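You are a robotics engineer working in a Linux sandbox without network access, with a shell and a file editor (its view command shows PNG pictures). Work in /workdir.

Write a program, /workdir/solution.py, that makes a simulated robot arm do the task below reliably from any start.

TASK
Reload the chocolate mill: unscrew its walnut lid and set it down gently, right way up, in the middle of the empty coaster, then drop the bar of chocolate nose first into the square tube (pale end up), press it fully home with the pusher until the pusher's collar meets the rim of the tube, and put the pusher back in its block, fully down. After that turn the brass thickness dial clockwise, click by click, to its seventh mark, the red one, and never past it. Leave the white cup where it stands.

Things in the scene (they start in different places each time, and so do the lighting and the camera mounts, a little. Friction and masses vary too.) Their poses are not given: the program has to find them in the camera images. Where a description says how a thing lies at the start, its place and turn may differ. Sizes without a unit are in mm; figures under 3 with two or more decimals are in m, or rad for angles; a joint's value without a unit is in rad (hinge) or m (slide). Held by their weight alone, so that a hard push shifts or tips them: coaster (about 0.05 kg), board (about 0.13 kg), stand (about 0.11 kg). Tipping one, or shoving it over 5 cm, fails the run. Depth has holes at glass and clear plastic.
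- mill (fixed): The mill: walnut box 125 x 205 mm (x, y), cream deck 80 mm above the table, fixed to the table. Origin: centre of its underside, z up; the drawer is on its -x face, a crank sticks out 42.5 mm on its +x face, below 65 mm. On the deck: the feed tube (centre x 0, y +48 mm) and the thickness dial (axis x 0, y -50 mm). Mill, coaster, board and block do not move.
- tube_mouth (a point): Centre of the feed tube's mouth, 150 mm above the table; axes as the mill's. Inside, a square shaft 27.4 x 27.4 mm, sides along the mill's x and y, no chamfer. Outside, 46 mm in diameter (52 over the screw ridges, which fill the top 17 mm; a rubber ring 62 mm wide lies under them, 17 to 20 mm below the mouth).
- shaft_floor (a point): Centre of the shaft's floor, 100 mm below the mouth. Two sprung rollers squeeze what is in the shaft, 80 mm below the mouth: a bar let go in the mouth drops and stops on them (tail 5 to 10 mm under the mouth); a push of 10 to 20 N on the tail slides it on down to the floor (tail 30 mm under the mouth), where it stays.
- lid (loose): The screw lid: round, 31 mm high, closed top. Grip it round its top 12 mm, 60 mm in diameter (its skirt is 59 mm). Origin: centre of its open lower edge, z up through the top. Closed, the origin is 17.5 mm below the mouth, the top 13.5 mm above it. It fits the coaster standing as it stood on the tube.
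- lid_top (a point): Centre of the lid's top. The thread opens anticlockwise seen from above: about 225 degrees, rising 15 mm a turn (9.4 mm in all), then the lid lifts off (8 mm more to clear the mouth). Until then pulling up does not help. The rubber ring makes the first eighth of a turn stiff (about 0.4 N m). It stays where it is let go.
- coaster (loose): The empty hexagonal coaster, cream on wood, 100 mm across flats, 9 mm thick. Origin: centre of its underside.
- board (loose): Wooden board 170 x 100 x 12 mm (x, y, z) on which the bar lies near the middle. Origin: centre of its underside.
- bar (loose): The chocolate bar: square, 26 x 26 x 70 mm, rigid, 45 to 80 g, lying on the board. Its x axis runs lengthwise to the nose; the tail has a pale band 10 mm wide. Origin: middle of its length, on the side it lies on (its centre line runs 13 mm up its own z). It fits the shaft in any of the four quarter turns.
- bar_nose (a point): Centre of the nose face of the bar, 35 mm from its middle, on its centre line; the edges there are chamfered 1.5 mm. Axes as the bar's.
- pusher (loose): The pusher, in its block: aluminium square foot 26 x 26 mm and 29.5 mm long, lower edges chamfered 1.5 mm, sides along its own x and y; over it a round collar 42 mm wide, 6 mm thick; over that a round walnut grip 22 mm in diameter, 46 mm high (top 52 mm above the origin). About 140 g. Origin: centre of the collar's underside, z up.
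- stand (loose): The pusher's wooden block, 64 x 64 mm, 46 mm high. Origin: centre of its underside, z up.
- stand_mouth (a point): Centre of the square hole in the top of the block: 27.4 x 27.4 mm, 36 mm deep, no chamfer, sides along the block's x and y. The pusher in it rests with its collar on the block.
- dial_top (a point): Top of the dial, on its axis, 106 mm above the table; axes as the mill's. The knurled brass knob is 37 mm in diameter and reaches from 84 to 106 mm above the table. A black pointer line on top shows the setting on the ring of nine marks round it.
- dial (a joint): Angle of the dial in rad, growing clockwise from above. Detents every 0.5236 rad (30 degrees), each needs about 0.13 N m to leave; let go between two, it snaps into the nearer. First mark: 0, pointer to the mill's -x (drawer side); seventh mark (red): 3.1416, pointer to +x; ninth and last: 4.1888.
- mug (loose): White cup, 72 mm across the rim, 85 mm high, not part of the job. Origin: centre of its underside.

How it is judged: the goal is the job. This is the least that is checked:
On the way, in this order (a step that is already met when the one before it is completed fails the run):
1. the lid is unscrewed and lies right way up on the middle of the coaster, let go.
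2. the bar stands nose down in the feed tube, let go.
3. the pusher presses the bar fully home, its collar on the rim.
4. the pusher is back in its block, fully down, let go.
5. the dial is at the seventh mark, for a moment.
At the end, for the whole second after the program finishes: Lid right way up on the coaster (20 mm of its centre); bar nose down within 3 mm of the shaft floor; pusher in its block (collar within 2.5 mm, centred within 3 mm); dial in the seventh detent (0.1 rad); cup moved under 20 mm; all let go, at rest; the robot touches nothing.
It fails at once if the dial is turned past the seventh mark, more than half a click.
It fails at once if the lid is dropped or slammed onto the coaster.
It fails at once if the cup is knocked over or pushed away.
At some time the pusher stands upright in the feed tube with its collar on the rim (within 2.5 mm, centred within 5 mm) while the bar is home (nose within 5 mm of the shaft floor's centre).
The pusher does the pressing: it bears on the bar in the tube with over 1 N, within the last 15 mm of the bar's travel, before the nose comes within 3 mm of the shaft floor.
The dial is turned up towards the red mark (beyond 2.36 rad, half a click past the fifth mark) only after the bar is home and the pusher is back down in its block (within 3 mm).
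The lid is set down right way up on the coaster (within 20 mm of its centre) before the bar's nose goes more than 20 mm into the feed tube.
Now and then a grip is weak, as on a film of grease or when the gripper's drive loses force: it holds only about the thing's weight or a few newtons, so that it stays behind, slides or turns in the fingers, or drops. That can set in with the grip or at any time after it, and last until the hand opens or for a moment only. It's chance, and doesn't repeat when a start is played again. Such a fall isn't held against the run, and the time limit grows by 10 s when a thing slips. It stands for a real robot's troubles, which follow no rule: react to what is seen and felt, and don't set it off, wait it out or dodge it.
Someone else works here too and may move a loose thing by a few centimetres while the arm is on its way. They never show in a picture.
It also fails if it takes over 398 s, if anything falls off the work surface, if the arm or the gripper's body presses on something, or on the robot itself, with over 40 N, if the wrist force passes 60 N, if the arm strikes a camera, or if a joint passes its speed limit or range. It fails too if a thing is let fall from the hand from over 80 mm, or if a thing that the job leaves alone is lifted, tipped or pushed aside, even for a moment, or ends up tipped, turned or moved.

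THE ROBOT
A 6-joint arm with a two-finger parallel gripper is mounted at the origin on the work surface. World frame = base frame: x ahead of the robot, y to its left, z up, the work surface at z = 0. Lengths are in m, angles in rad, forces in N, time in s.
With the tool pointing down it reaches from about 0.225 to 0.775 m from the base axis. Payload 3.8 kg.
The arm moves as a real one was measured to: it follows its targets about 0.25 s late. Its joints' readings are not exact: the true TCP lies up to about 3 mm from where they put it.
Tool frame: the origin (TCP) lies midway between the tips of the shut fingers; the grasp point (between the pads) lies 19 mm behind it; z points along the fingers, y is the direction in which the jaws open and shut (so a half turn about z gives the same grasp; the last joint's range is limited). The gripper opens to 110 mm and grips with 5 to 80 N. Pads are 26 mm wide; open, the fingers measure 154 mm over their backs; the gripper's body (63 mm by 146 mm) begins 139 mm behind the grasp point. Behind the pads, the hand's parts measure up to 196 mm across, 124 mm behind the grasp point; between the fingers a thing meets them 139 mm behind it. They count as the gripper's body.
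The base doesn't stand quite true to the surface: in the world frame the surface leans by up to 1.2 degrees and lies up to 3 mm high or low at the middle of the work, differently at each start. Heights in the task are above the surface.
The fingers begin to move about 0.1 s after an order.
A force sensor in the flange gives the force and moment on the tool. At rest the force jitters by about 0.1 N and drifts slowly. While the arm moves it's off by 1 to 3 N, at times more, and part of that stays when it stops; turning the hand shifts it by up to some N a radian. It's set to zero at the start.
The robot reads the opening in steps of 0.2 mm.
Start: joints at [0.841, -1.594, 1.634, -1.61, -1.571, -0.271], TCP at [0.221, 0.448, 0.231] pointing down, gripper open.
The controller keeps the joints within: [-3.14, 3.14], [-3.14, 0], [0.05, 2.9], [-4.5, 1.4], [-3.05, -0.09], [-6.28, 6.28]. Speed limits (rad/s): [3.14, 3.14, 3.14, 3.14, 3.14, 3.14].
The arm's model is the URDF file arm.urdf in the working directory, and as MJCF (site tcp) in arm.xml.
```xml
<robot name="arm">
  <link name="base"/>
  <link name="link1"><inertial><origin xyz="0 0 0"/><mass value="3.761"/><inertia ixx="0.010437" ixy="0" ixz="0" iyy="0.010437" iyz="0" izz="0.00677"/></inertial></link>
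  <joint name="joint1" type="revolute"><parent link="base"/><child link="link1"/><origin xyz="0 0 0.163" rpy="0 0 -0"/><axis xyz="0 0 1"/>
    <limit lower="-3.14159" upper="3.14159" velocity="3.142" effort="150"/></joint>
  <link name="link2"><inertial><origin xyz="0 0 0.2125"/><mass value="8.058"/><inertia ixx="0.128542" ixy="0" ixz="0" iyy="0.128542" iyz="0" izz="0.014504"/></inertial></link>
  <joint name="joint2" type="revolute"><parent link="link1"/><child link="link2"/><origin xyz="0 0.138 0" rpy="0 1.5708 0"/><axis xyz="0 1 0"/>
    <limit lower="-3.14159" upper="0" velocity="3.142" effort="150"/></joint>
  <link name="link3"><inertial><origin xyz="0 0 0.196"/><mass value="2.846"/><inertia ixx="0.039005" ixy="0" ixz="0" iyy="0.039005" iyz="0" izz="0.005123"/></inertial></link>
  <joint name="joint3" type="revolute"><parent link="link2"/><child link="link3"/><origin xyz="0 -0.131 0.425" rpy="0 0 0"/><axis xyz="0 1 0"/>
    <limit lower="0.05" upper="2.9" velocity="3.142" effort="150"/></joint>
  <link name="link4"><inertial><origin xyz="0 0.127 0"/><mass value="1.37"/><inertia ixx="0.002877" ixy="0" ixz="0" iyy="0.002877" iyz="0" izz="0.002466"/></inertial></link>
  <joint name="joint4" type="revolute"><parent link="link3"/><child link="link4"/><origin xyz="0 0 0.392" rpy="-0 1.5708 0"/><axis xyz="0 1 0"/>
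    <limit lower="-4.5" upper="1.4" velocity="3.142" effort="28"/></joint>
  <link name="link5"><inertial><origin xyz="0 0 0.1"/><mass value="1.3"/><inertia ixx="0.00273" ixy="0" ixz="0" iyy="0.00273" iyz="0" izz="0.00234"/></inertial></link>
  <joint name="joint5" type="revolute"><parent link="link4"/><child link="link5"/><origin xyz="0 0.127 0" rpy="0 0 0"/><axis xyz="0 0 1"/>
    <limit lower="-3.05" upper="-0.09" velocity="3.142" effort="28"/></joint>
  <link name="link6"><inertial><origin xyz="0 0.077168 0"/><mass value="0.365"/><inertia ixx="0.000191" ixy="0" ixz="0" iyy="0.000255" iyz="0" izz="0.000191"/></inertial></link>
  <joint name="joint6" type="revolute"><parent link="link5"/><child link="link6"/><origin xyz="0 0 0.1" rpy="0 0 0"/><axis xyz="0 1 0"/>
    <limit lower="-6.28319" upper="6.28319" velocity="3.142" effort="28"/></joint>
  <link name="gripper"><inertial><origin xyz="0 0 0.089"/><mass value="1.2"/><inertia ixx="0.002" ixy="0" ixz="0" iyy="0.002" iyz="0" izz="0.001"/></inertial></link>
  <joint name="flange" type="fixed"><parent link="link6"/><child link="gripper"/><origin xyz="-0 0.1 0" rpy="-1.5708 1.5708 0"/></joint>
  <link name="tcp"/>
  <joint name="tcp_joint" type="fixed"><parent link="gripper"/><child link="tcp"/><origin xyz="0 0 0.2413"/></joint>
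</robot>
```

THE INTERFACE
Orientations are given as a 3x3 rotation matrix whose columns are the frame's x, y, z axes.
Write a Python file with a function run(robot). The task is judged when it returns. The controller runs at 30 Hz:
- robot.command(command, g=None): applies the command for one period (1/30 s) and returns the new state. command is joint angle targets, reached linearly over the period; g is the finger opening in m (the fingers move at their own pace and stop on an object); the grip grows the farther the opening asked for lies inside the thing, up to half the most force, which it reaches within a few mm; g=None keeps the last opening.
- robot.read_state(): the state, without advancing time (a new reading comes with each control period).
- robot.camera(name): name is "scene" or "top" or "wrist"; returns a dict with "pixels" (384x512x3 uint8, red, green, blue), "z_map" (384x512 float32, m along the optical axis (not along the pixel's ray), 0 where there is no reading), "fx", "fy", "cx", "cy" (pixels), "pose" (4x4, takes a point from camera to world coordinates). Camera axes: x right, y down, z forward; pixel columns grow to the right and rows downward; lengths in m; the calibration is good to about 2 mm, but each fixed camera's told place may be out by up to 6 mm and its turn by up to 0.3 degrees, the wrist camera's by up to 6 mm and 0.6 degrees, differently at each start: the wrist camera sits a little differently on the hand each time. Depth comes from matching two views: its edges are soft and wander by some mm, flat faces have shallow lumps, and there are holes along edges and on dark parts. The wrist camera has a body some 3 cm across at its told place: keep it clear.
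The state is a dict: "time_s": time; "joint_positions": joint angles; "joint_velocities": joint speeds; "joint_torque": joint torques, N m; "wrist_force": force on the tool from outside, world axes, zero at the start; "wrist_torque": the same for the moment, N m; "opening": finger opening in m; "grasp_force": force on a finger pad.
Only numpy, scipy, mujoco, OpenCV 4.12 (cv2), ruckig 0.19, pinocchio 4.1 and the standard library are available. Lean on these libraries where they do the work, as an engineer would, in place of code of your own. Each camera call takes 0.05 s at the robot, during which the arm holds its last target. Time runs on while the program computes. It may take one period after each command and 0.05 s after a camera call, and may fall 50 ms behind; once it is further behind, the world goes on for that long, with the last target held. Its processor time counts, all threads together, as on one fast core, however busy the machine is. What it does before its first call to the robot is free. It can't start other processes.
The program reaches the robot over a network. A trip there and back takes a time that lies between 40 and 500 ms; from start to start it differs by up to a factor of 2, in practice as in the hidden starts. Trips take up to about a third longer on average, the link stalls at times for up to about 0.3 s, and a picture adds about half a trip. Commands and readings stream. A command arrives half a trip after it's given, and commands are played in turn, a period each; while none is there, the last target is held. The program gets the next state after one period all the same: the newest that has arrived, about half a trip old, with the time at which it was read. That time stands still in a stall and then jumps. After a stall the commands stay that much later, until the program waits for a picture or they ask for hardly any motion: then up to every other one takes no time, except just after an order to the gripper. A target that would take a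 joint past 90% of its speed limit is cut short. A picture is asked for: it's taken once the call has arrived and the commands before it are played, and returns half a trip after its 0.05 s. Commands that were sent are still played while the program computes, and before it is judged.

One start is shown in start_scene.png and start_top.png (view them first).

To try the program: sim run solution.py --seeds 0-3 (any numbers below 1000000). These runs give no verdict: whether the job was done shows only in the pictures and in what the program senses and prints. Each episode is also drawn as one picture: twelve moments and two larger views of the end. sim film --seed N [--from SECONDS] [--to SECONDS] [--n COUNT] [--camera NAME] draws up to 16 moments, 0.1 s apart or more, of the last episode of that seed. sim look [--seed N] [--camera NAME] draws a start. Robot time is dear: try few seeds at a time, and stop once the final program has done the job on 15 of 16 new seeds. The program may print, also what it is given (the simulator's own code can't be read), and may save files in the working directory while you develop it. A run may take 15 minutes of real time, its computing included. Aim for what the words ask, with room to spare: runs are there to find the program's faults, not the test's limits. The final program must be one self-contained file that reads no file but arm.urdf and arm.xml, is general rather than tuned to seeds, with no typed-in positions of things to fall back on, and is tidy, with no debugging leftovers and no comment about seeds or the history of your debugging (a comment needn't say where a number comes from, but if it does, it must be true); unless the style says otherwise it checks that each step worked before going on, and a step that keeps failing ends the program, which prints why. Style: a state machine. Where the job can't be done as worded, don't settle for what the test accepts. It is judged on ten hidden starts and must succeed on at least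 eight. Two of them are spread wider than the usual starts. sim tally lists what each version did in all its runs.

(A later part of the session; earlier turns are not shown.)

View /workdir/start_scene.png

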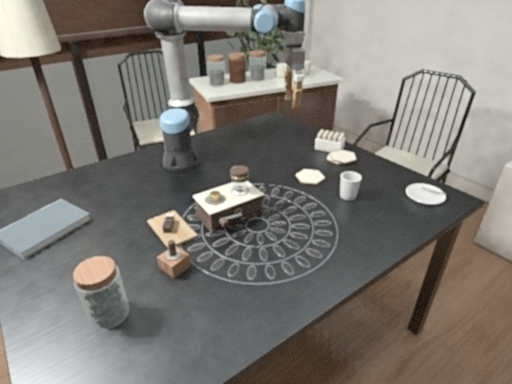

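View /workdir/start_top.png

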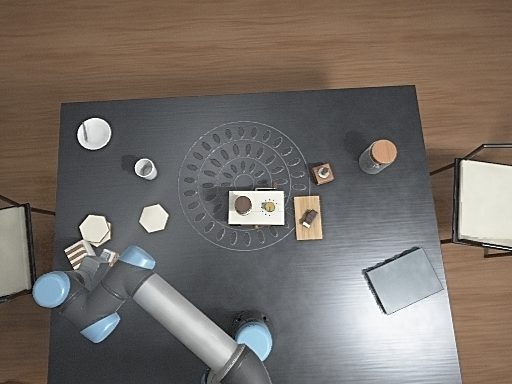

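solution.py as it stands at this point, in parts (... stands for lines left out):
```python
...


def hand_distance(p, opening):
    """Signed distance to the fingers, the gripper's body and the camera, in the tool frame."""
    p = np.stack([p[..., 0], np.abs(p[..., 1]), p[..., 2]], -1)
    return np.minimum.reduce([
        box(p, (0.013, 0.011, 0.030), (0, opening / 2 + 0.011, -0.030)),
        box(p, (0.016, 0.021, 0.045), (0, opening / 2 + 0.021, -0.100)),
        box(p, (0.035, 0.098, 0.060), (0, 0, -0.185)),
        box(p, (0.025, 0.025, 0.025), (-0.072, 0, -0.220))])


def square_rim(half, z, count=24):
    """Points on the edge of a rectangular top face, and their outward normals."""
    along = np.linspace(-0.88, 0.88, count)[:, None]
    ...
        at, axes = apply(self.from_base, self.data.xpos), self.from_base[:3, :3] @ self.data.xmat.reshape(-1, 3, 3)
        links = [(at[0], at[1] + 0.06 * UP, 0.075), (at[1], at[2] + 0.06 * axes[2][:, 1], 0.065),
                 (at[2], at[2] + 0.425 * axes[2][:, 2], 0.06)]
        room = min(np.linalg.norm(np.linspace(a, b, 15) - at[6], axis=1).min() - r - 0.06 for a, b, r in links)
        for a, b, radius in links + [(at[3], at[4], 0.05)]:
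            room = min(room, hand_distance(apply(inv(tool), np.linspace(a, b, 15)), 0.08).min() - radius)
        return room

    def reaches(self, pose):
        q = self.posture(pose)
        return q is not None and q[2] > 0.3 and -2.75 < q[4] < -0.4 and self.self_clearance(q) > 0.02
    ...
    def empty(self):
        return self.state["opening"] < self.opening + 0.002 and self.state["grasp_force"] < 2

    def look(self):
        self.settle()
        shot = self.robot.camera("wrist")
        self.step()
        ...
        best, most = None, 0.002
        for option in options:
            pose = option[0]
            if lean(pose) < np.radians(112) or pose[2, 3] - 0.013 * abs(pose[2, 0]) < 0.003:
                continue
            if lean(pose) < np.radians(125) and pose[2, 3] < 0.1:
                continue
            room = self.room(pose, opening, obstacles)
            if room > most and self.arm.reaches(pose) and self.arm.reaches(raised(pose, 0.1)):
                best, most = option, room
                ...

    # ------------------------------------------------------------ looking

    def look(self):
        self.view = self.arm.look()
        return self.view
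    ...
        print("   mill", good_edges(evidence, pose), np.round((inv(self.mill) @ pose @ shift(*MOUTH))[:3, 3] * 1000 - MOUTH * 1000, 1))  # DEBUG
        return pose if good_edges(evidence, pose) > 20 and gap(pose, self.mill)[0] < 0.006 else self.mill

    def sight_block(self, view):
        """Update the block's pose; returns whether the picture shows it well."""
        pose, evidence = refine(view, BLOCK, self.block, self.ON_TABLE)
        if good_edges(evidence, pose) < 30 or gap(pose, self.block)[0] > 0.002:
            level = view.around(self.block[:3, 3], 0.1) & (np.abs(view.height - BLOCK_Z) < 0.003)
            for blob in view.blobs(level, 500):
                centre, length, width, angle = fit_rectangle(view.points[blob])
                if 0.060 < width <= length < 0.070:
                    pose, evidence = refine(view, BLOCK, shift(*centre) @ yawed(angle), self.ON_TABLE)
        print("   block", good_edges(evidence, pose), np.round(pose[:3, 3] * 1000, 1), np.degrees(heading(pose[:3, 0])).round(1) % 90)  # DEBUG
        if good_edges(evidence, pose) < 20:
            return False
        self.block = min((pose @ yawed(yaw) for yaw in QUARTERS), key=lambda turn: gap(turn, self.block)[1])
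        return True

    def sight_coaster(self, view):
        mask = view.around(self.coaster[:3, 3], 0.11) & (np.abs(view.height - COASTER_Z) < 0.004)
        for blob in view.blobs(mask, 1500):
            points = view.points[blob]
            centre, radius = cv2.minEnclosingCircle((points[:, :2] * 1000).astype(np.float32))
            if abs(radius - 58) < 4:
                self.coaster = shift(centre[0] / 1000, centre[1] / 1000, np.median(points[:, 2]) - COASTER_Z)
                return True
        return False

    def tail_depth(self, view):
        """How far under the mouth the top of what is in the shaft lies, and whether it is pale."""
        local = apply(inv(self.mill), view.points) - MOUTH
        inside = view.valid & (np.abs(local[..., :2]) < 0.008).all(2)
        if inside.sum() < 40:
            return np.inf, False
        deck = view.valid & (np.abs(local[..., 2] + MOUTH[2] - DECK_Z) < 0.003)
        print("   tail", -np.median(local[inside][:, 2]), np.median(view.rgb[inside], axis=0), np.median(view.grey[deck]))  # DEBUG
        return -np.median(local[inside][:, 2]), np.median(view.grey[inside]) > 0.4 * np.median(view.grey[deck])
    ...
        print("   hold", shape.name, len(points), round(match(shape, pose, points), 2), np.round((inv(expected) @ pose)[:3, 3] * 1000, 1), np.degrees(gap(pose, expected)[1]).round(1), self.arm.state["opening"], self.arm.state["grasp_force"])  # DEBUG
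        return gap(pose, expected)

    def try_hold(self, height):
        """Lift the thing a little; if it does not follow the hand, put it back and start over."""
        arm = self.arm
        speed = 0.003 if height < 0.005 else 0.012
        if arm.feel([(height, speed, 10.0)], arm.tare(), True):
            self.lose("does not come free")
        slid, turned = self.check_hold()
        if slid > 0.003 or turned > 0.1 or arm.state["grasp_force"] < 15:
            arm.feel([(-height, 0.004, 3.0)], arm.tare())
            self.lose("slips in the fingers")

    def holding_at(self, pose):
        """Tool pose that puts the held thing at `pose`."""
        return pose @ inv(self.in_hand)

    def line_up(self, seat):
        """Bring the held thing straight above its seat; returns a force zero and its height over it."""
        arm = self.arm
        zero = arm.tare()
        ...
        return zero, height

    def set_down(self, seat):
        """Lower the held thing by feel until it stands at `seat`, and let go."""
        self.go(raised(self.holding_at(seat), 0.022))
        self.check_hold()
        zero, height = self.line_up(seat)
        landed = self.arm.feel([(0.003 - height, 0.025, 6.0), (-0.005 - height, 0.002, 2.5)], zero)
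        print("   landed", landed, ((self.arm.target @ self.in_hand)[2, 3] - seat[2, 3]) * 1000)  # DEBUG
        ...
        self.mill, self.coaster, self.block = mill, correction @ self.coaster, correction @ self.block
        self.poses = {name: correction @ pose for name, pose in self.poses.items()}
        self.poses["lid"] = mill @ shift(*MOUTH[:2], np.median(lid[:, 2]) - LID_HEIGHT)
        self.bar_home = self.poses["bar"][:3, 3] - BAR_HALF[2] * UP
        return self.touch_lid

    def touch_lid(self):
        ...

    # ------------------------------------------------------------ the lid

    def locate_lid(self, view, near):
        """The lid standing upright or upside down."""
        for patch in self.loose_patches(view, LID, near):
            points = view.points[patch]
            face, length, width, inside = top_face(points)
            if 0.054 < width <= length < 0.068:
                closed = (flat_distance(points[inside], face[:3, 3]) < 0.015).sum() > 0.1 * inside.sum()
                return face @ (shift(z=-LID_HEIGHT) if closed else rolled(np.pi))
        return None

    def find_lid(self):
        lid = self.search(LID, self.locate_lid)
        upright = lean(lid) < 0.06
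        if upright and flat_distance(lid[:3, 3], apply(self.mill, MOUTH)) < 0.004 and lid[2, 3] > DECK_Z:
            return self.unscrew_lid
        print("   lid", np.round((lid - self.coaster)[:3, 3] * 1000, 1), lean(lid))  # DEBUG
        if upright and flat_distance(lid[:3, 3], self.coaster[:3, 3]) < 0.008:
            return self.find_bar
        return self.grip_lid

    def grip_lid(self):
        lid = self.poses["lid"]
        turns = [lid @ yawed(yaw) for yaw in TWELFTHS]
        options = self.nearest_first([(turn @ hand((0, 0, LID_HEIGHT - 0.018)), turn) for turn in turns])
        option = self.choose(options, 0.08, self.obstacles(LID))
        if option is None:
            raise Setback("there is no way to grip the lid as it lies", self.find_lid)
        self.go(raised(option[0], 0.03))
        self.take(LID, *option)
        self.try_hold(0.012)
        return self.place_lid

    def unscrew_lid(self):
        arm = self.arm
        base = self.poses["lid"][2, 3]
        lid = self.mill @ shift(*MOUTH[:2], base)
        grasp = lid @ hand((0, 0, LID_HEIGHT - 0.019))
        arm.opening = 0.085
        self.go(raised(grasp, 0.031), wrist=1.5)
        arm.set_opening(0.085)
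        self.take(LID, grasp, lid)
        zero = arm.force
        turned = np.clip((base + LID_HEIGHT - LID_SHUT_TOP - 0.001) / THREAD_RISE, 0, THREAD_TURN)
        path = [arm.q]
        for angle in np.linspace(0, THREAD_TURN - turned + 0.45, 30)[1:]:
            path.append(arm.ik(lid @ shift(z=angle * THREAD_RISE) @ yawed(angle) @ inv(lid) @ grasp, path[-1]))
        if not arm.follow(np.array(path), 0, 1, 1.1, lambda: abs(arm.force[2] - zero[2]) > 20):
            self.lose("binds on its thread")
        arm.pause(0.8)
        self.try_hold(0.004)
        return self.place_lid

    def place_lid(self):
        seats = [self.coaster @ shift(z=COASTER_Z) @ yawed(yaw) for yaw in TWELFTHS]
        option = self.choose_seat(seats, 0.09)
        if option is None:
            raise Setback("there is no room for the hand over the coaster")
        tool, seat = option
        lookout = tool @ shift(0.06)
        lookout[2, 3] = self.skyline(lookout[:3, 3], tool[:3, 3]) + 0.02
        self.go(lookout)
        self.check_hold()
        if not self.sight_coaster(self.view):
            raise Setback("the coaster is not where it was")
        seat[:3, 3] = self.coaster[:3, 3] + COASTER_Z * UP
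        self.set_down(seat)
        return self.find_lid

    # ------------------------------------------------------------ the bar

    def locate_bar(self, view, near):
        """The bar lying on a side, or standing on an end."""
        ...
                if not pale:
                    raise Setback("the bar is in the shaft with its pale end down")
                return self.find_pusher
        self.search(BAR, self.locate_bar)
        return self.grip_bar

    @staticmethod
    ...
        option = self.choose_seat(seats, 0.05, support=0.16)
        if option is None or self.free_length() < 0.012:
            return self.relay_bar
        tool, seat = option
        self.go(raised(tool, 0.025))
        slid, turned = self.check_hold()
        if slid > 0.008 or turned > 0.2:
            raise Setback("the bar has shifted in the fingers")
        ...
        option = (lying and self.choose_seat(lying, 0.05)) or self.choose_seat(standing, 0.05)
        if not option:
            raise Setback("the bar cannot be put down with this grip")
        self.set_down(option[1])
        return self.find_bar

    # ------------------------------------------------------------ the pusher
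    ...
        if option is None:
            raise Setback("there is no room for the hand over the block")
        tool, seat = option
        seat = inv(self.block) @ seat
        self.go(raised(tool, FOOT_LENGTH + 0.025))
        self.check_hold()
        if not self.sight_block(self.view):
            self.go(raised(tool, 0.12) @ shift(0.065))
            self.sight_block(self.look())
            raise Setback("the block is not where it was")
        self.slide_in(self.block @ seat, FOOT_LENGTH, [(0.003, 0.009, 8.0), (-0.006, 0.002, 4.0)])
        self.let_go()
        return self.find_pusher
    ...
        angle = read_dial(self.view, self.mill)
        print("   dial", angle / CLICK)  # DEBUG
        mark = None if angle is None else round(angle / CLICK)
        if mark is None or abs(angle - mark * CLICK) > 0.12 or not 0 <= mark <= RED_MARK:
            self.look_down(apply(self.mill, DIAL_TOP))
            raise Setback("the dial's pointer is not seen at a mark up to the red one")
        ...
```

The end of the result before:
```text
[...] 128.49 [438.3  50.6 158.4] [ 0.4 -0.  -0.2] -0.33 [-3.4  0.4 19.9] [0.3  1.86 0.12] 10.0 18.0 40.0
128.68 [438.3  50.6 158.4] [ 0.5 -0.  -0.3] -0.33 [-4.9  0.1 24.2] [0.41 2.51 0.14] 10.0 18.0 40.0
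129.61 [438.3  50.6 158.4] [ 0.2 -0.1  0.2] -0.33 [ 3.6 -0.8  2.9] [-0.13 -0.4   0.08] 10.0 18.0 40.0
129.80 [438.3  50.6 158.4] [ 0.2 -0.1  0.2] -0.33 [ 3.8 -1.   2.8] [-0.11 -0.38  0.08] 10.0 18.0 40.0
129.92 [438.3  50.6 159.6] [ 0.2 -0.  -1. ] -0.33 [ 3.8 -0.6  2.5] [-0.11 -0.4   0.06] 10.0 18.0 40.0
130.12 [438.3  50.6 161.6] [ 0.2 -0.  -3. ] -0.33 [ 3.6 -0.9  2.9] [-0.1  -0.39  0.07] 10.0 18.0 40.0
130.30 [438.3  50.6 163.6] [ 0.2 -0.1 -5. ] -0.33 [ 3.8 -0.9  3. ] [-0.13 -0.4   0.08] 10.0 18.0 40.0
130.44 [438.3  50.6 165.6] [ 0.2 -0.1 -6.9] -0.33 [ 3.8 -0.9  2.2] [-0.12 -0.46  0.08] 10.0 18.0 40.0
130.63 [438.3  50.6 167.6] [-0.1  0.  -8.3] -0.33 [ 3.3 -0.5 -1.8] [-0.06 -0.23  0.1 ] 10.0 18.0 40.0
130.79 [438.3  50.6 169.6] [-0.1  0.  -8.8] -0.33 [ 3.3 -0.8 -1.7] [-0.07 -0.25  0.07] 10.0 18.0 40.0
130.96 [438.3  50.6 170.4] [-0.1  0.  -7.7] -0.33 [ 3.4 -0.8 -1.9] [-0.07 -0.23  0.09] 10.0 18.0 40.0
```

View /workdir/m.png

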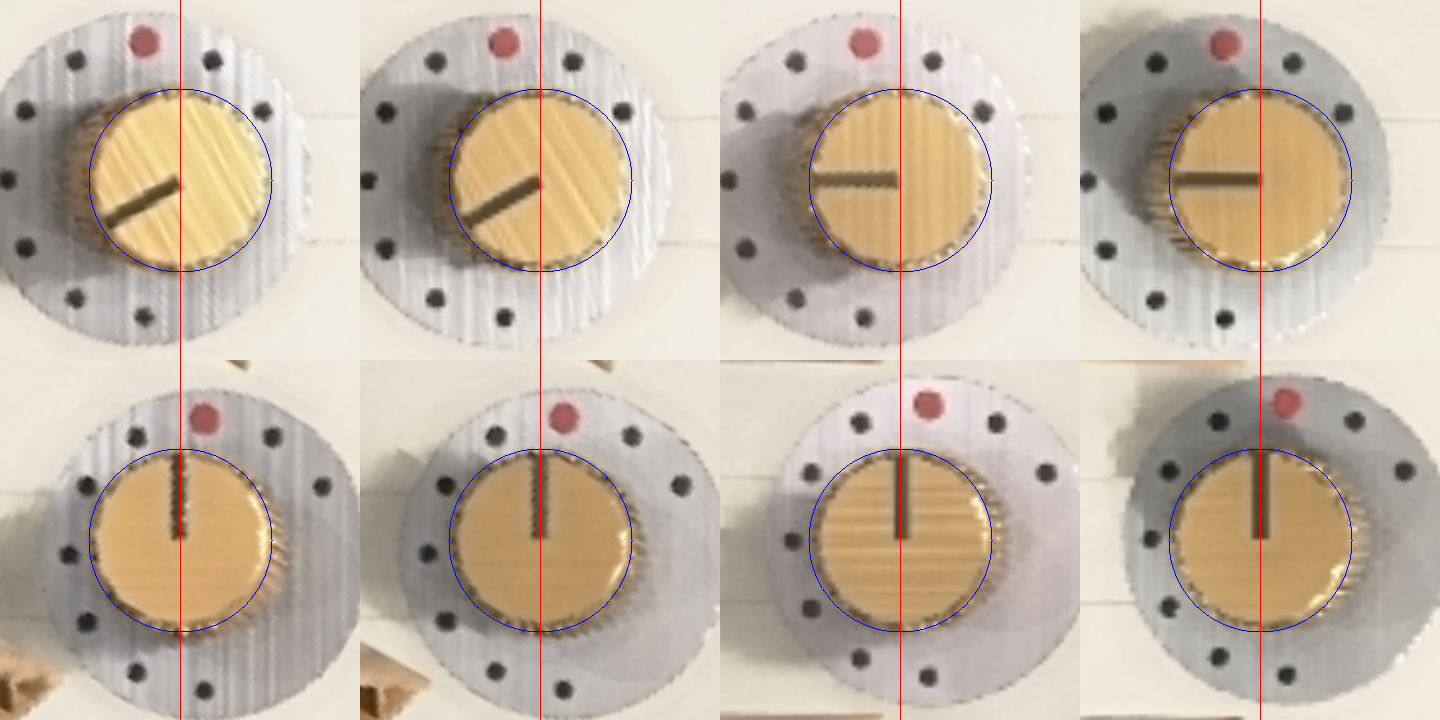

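```bash
cd /workdir; cat > ed.py <<'E'
s=open('/workdir/solution.py').read()
def rep(a,b):
    global s
    assert s.count(a)==1,(a,s.count(a)); s=s.replace(a,b)
def between(a,b,new):
    global s
    i=s.index(a); j=s.index(b,i); s=s[:i]+new+s[j:]
def save(): open('/workdir/solution.py','w').write(s); compile(s,'s','exec')
E
python - <<'E'
exec(open('ed.py').read())
rep('abs(angle - mark * CLICK) > 0.12','abs(angle - mark * CLICK) > 0.17')
rep('''"""Signed distance to the fingers, the gripper's body and the camera, in the tool frame."""''','''"""Signed distance to the fingers, the gripper's body, the camera and the wrist, in the tool frame."""''')
rep('''        box(p, (0.025, 0.025, 0.025), (-0.072, 0, -0.220))])''','''        box(p, (0.022, 0.022, 0.022), (-0.072, 0, -0.220)),
        cylinder(p, 0.05, -0.39, -0.24)])''')
between('        room = min(np.linalg.norm(np.linspace(a, b, 15)','    def reaches','''        room = min(hand_distance(apply(inv(tool), np.linspace(a, b, 15)), 0.08).min() - r for a, b, r in links)
        camera = apply(tool, self.told_mount[:3, 3])
        return min(room, np.linalg.norm(np.linspace(at[3], at[4], 15) - camera, axis=1).min() - 0.075)

''')
rep('''    def look(self):
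        self.settle()''','''    @property
    def weak(self):
        return self.state["grasp_force"] < 15

    def look(self):
        self.settle()''')
rep('''            if lean(pose) < np.radians(112) or pose[2, 3] - 0.013 * abs(pose[2, 0]) < 0.003:
                continue
            if lean(pose) < np.radians(125) and pose[2, 3] < 0.1:
                continue
''','''            if not off_table(pose):
                continue
''')
rep('''def square_rim''','''def off_table(tool):
    """Whether a hand pose points downwards and keeps fingertips and camera off the table."""
    fingertips = tool[2, 3] - 0.013 * abs(tool[2, 0])
    camera = apply(tool, np.array([-0.072, 0, -0.220]))[2]
    return tool[2, 2] < -0.3 and fingertips > 0.003 and camera > 0.045


def square_rim''')
between('    def sight_block','    def tail_depth','''    def sight_block(self, view):
        """Update the block's pose; returns whether the picture shows it well."""
        level = view.around(self.block[:3, 3], 0.11) & (np.abs(view.height - BLOCK_Z) < 0.003)
        level[level] = mill_distance(apply(inv(self.mill), view.points[level])) > 0.005
        blobs = view.blobs(level, 400)
        if not blobs:
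            return False
        points = view.points[max(blobs, key=np.sum)]
        centre, length, width, angle = fit_rectangle(points)
        guess = shift(*centre) @ yawed(angle) if 0.060 < width <= length < 0.070 else self.block
        pose, evidence = refine(view, BLOCK, guess, self.ON_TABLE)
        print("   block", good_edges(evidence, pose), round(match(BLOCK, pose, points), 2), round(width, 3), round(length, 3), np.round(pose[:3, 3] * 1000, 1), np.degrees(heading(pose[:3, 0])).round(1) % 90)  # DEBUG
        if good_edges(evidence, pose) < 18 or match(BLOCK, pose, points) < 0.92:
            return False
        self.block = min((pose @ yawed(yaw) for yaw in QUARTERS), key=lambda turn: gap(turn, self.block)[1])
        return True

    def coaster_points(self, view):
        """Points of the patches at the coaster's height near it, largest patch first."""
        mask = view.around(self.coaster[:3, 3], 0.13) & (np.abs(view.height - COASTER_Z) < 0.0035)
        return sorted((view.points[blob] for blob in view.blobs(mask, 1000)), key=len, reverse=True)

    def sight_coaster(self, view):
        """Update the coaster's place; returns whether the picture shows all of its outline."""
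        for points in self.coaster_points(view):
            centre, radius = cv2.minEnclosingCircle((points[:, :2] * 1000).astype(np.float32))
            if abs(radius - 58) < 3 and fit_rectangle(points)[2] > 0.09:
                self.coaster = shift(centre[0] / 1000, centre[1] / 1000, np.median(points[:, 2]) - COASTER_Z)
                return True
        return False

''')
between('    def try_hold','    def holding_at','''    def try_hold(self, height):
        """Lift the thing a little; if it does not follow the hand, put it back and start over."""
        arm, shape = self.arm, self.held
        rest = underside(shape, arm.target @ self.in_hand)
        zero = arm.tare()
        if arm.weak:
            self.lose("is held weakly")
        if arm.feel([(height, 0.003 if height < 0.005 else 0.012, 10.0)], zero, True):
            self.lose("does not come free")
        slid, turned = self.check_hold()
        if slid > 0.003 or turned > 0.1 or arm.weak:
            hanging = underside(shape, arm.target @ self.in_hand) - rest
            if hanging > 0.002:
                arm.feel([(-hanging, 0.006, 3.0)], zero)
            self.lose("slips in the fingers")

''')
rep('''        """Lower the held thing by feel until it stands at `seat`, and let go."""
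        self.go(raised(self.holding_at(seat), 0.022))
        self.check_hold()
''','''        """Lower the held thing by feel until it stands at `seat` just below it, and let go."""
''')
rep('''    def line_up(''','''    def hover(self, seat, height):
        """Carry the held thing to `height` above a seat and see that it is still well held."""
        self.go(raised(self.holding_at(seat), height))
        slid, turned = self.check_hold()
        if slid > 0.012 or turned > 0.2:
            self.lift(0.02)
            raise Setback(f"the {self.held.name} has shifted in the fingers")

    def line_up(''')
between('    def locate_lid','    def unscrew_lid','''    def locate_lid(self, view, near):
        """The lid upright, upside down, or on its side (which way round is then still open)."""
        for patch in self.loose_patches(view, LID, near):
            points = view.points[patch]
            face, length, width, inside = top_face(points)
            if 0.054 < width <= length < 0.068:
                closed = (flat_distance(points[inside], face[:3, 3]) < 0.015).sum() > 0.1 * inside.sum()
                return face @ (shift(z=-LID_HEIGHT) if closed else rolled(np.pi))
            if 0.054 < fit_rectangle(points)[1] < 0.075 and face[2, 3] > 0.05:
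                starts = [shift(*face[:3, 3] - 0.029 * UP) @ yawed(yaw) @ pitched(np.pi / 2) @ shift(z=-LID_HEIGHT / 2)
                          for yaw in TWELFTHS[:6]]
                pose = best_fit(view, LID, starts, self.ANY_WAY, points)
                print("   lid on side", match(LID, pose, points), lean(pose))  # DEBUG
                if match(LID, pose, points) > 0.8:
                    return pose
        return None

    def find_lid(self):
        lid = self.search(LID, self.locate_lid)
        upright = lean(lid) < 0.06
        if upright and flat_distance(lid[:3, 3], apply(self.mill, MOUTH)) < 0.004 and lid[2, 3] > DECK_Z:
            return self.unscrew_lid
        if upright and flat_distance(lid[:3, 3], self.coaster[:3, 3]) < 0.05:
            if not (self.sight_coaster(self.view) or self.sight_coaster(self.look_down(self.coaster[:3, 3]))):
                raise Setback("the coaster does not show round the lid")
            print("   lid", np.round((lid - self.coaster)[:3, 3] * 1000, 1), lean(lid))  # DEBUG
            if flat_distance(lid[:3, 3], self.coaster[:3, 3]) < 0.008:
                return self.find_bar
        if abs(lid[2, 2]) < 0.7:
            if lid[:3, 2] @ lid[:3, 3] > 0:
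                lid = lid @ shift(z=LID_HEIGHT) @ rolled(np.pi)
            view = self.look_down(lid[:3, 3] + 0.1 * lid[:3, 2])
            local = apply(inv(lid), view.points[view.around(lid[:3, 3], 0.06)])
            closed = ((np.hypot(*local[:, :2].T) < 0.018) & (np.abs(local[:, 2] - LID_HEIGHT) < 0.004)).sum() > 60
            self.poses["lid"] = lid if closed else lid @ shift(z=LID_HEIGHT) @ rolled(np.pi)
        return self.grip_lid

    def grip_lid(self):
        lid = self.poses["lid"]
        turns = [lid @ yawed(yaw) for yaw in TWELFTHS]
        if lid[2, 2] > 0.7:
            options = self.nearest_first([(turn @ hand((0, 0, LID_HEIGHT - 0.018)), turn) for turn in turns])
        elif lid[2, 2] > -0.7:
            turn = frame(lid[:3, 3], lid[:3, 2], UP)
            options = [(turn @ hand((0, 0, 0.022), 0, np.radians(tilt) - lean(lid)) @ shift(z=0.008), turn)
                       for tilt in (45, 35, 55)]
        else:
            options = self.nearest_first([(turn @ hand((0, 0, 0.010), 0, np.radians(-110)) @ shift(z=0.012), turn)
                                          for turn in turns])
        option = self.choose(options, 0.08, self.obstacles(LID))
        if option is None:
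            raise Setback("there is no way to grip the lid as it lies", self.find_lid)
        self.go(raised(option[0], 0.04))
        self.take(LID, *option)
        self.try_hold(0.012)
        return self.place_lid if lid[2, 2] > -0.7 else self.tip_lid

    def tip_lid(self):
        """Turn an overturned lid as far as the wrist allows and stand it on its rim, to fall upright."""
        place = self.poses["lid"]
        seats = [shift(*place[:2, 3]) @ yawed(yaw) @ pitched(np.radians(44)) for yaw in TWELFTHS]
        seats = [raised(seat, underside(LID, place) - underside(LID, seat)) for seat in seats]
        option = self.choose_seat(seats, 0.08, support=0.045)
        if option is None:
            raise Setback("there is no room to turn the lid over")
        self.hover(option[1], 0.022)
        self.set_down(option[1])
        return self.find_lid

''')
rep('''        if not arm.follow(np.array(path), 0, 1, 1.1, lambda: abs(arm.force[2] - zero[2]) > 20):
            self.lose("binds on its thread")''','''        if not arm.follow(np.array(path), 0, 1, 1.1, lambda: arm.weak or abs(arm.force[2] - zero[2]) > 20):
            self.lose("is held weakly" if arm.weak else "binds on its thread")''')
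between('    def place_lid','    # ------------------------------------------------------------ the bar','''    def coaster_seat(self):
        option = self.choose_seat([self.coaster @ shift(z=COASTER_Z) @ yawed(yaw) for yaw in TWELFTHS], 0.09, 0.04)
        if option is None:
            raise Setback("there is no room for the hand over the coaster")
        return option

    def place_lid(self):
        lookout = self.coaster_seat()[0] @ shift(0.065)
        lookout[2, 3] = self.skyline(lookout[:3, 3], self.coaster[:3, 3]) + 0.025
        self.go(lookout)
        self.check_hold()
        if not self.sight_coaster(self.view):
            self.overview()
            self.coaster = next((pose for pose in [find_coaster(self.top)] if pose is not None), self.coaster)
            raise Setback("the coaster is not where it was")
        _, seat = self.coaster_seat()
        self.hover(seat, 0.022)
        for points in self.coaster_points(self.view)[:1]:
            if np.percentile(flat_distance(points, seat[:3, 3]), 98) > 0.064:
                raise Setback("the coaster has been moved")
        self.set_down(seat)
        return self.find_lid

''')
rep('''        tool, seat = option
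        self.go(raised(tool, 0.025))
        slid, turned = self.check_hold()
        if slid > 0.008 or turned > 0.2:
            raise Setback("the bar has shifted in the fingers")
''','''        _, seat = option
        self.hover(seat, 0.025)
''')
rep('''        self.set_down(option[1])
        return self.find_bar''','''        self.hover(option[1], 0.022)
        self.set_down(option[1])
        return self.find_bar''')
rep('''        tool, seat = option
        self.go(raised(tool, FOOT_LENGTH + 0.025))
        self.check_hold()
        seat = self.sight_mill''','''        _, seat = option
        self.hover(seat, FOOT_LENGTH + 0.025)
        seat = self.sight_mill''')
rep('''        seat = inv(self.block) @ seat
        self.go(raised(tool, FOOT_LENGTH + 0.025))
        self.check_hold()
        if not self.sight_block(self.view):
            self.go(raised(tool, 0.12) @ shift(0.065))
            self.sight_block(self.look())
            raise Setback("the block is not where it was")
        self.slide_in(self.block @ seat,''','''        before = self.block
        self.hover(seat, FOOT_LENGTH + 0.025)
        if not self.sight_block(self.view):
            self.go(raised(tool, 0.12) @ shift(0.065))
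            self.sight_block(self.look())
            raise Setback("the block is not where it was")
        if gap(before, self.block)[0] > 0.005:
            raise Setback("the block has been moved")
        self.slide_in(self.block @ inv(before) @ seat,''')
rep('''        self.search(BAR, self.locate_bar)
        return self.grip_bar''','''        bar = self.search(BAR, self.locate_bar)
        if self.bar_home is None:
            self.bar_home = bar[:3, 3] - BAR_HALF[2] * UP
        return self.grip_bar''')
rep('''        self.bar_home = self.poses["bar"][:3, 3] - BAR_HALF[2] * UP
''','')
save()
E
cat > t_pusher.py <<'E'
exec(open('dev.py').read())
class TestJob(Job):
    n=0
    def unscrew_lid(self): self.pressed=False; return self.find_pusher
    def press_bar(self):
        self.n+=1
        if self.n>1: self.pressed=True; return self.return_pusher
        p=(self.block[:3,3]*[1,1,0]+[-.02,0,0]); p=np.array([.33,0.05,0]) if self.mill[0,3]>.55 else np.array([.62,-.05,0])
        self.go(self.holding_at(shift(*p)@shift(z=.095)@yawed(1.)@pitched(.45)))
        self.arm.settle(); self.arm.opening=.03; self.arm.pause(1); self.arm.opening=0.01; self.arm.pause(1); self.lift(.1); self.watch_hold()
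    def check_home(self): return None
E
cat > t_lid.py <<'E'
exec(open('dev.py').read())
class TestJob(Job):
    n=0
    def place_lid(self):
        self.n+=1
        if self.n>1: return Job.place_lid(self)
        p=np.array([.36,0.08,0]) if self.mill[0,3]>.55 else np.array([.62,-.05,0])
        self.go(self.holding_at(shift(*p)@shift(z=.16)@yawed(1.)@pitched(.1)))
        self.arm.settle(); self.arm.opening=.063; self.arm.pause(1); self.arm.opening=0.048; self.arm.pause(1); self.watch_hold()
    def find_bar(self): return None
E
(sim run t_pusher.py --seeds 3 > o1.txt; sim run t_lid.py --seeds 3 > o2.txt) ; cat o1.txt o2.txt
```

```text
seed 3: ran (76.11 s, 0.49 s of it while the program computed)
  peaks (forces smoothed over 0.04 s; joint_speed as a share of its limit): {'wrist_N': 10.09, 'joint_speed': 0.47}; upsets: ['coaster was moved 25 mm at 5.3 s']
  printed:
       0.0 s  survey
        {'mill': [0.586, 0.015], 'coaster': [0.48, 0.247], 'block': [0.676, -0.231], 'bar': [0.57, -0.358]}
       2.7 s  calibrate
       calib [-1.1  0.7  0.1] 0.42
      14.4 s  touch_lid
       touch True -1.5 163.4
      20.5 s  unscrew_lid
      20.5 s  find_pusher
       block 92 0.97 0.063 0.063 [ 677.2 -228.6   -1. ] 81.5
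       pusher [0.1 0.  0.1]
      24.1 s  grip_pusher
      29.0 s  lift_pusher
       hold pusher 1845 0.96 [-0.  -0.  -0.2] 0.4 0.019173 39.998604054999305
      33.0 s  press_bar
      40.3 s  press_bar: the pusher slipped out of the hand
      40.3 s  find_pusher
       fallen pusher 0.9887173396674585 [0.357 0.096 0.022] 101.93785171003157 [-0.95016444 -0.23323888 -0.20685058]
      44.6 s  grip_pusher
      50.2 s  lift_pusher
       hold pusher 2792 0.99 [-1.1  0.  -0. ] 0.7 0.018249 39.973714761435986
      54.1 s  press_bar
      54.1 s  return_pusher
       hold pusher 2789 0.99 [ 0.4  0.  -0.3] 0.6 0.018249 39.98163336887956
       block 70 1.0 0.063 0.067 [ 677.3 -229.    -1.1] 81.5
       slide True [-0.8 -0.3  4.3] -0.8
      69.8 s  find_pusher
       block 89 0.97 0.063 0.063 [ 677.1 -228.7   -0.9] 81.6
       pusher [0.1 0.2 0.1]
      74.5 s  check_home
    The job is done.
    saved d/r22032449.pkl real 218 cam 25 13
seed 3 drawn, picture: /workdir/pics/film_12_3.png
1 run
seed 3: ran (75.02 s, 0.17 s of it while the program computed)
  peaks (forces smoothed over 0.04 s; joint_speed as a share of its limit): {'wrist_N': 11.3, 'joint_speed': 0.47}; upsets: ['coaster was moved 25 mm at 5.3 s']
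  printed:
       0.0 s  survey
        {'mill': [0.586, 0.015], 'coaster': [0.48, 0.247], 'block': [0.676, -0.231], 'bar': [0.57, -0.358]}
       2.7 s  calibrate
       calib [-0.8  0.9  0.2] 0.4
      14.5 s  touch_lid
       touch True -1.5 163.4
      20.6 s  unscrew_lid
       hold lid 6883 0.99 [-0.7 -0.  -0.2] 0.1 0.056595 40.37253098686051
      32.9 s  place_lid
      40.1 s  place_lid: the lid slipped out of the hand
      40.1 s  find_lid
      42.1 s  grip_lid
       hold lid 6265 0.99 [-1.5  0.  -6.5] 0.1 0.054054 39.99877117574215
      51.0 s  grip_lid: the lid slips in the fingers
      51.0 s  find_lid
      53.0 s  grip_lid
       hold lid 6786 0.99 [-0.6 -0.  -0.2] 0.1 0.054747000000000004 39.999970633070916
      60.2 s  place_lid
       hold lid 6787 0.98 [ 0.2  0.  -0. ] 0.3 0.054747000000000004 39.999925321790215
       hold lid 6800 0.98 [ 0.1  0.  -2.4] 0.4 0.054747000000000004 39.99988160945577
       landed True -0.6861926584375948
      71.4 s  find_lid
       lid [0.9 1.  8.8] 0.001382044929842406
      73.4 s  find_bar
    The job is done.
    saved d/r22054082.pkl real 207 cam 26 13
seed 3 drawn, picture: /workdir/pics/film_13_3.png
1 run
```

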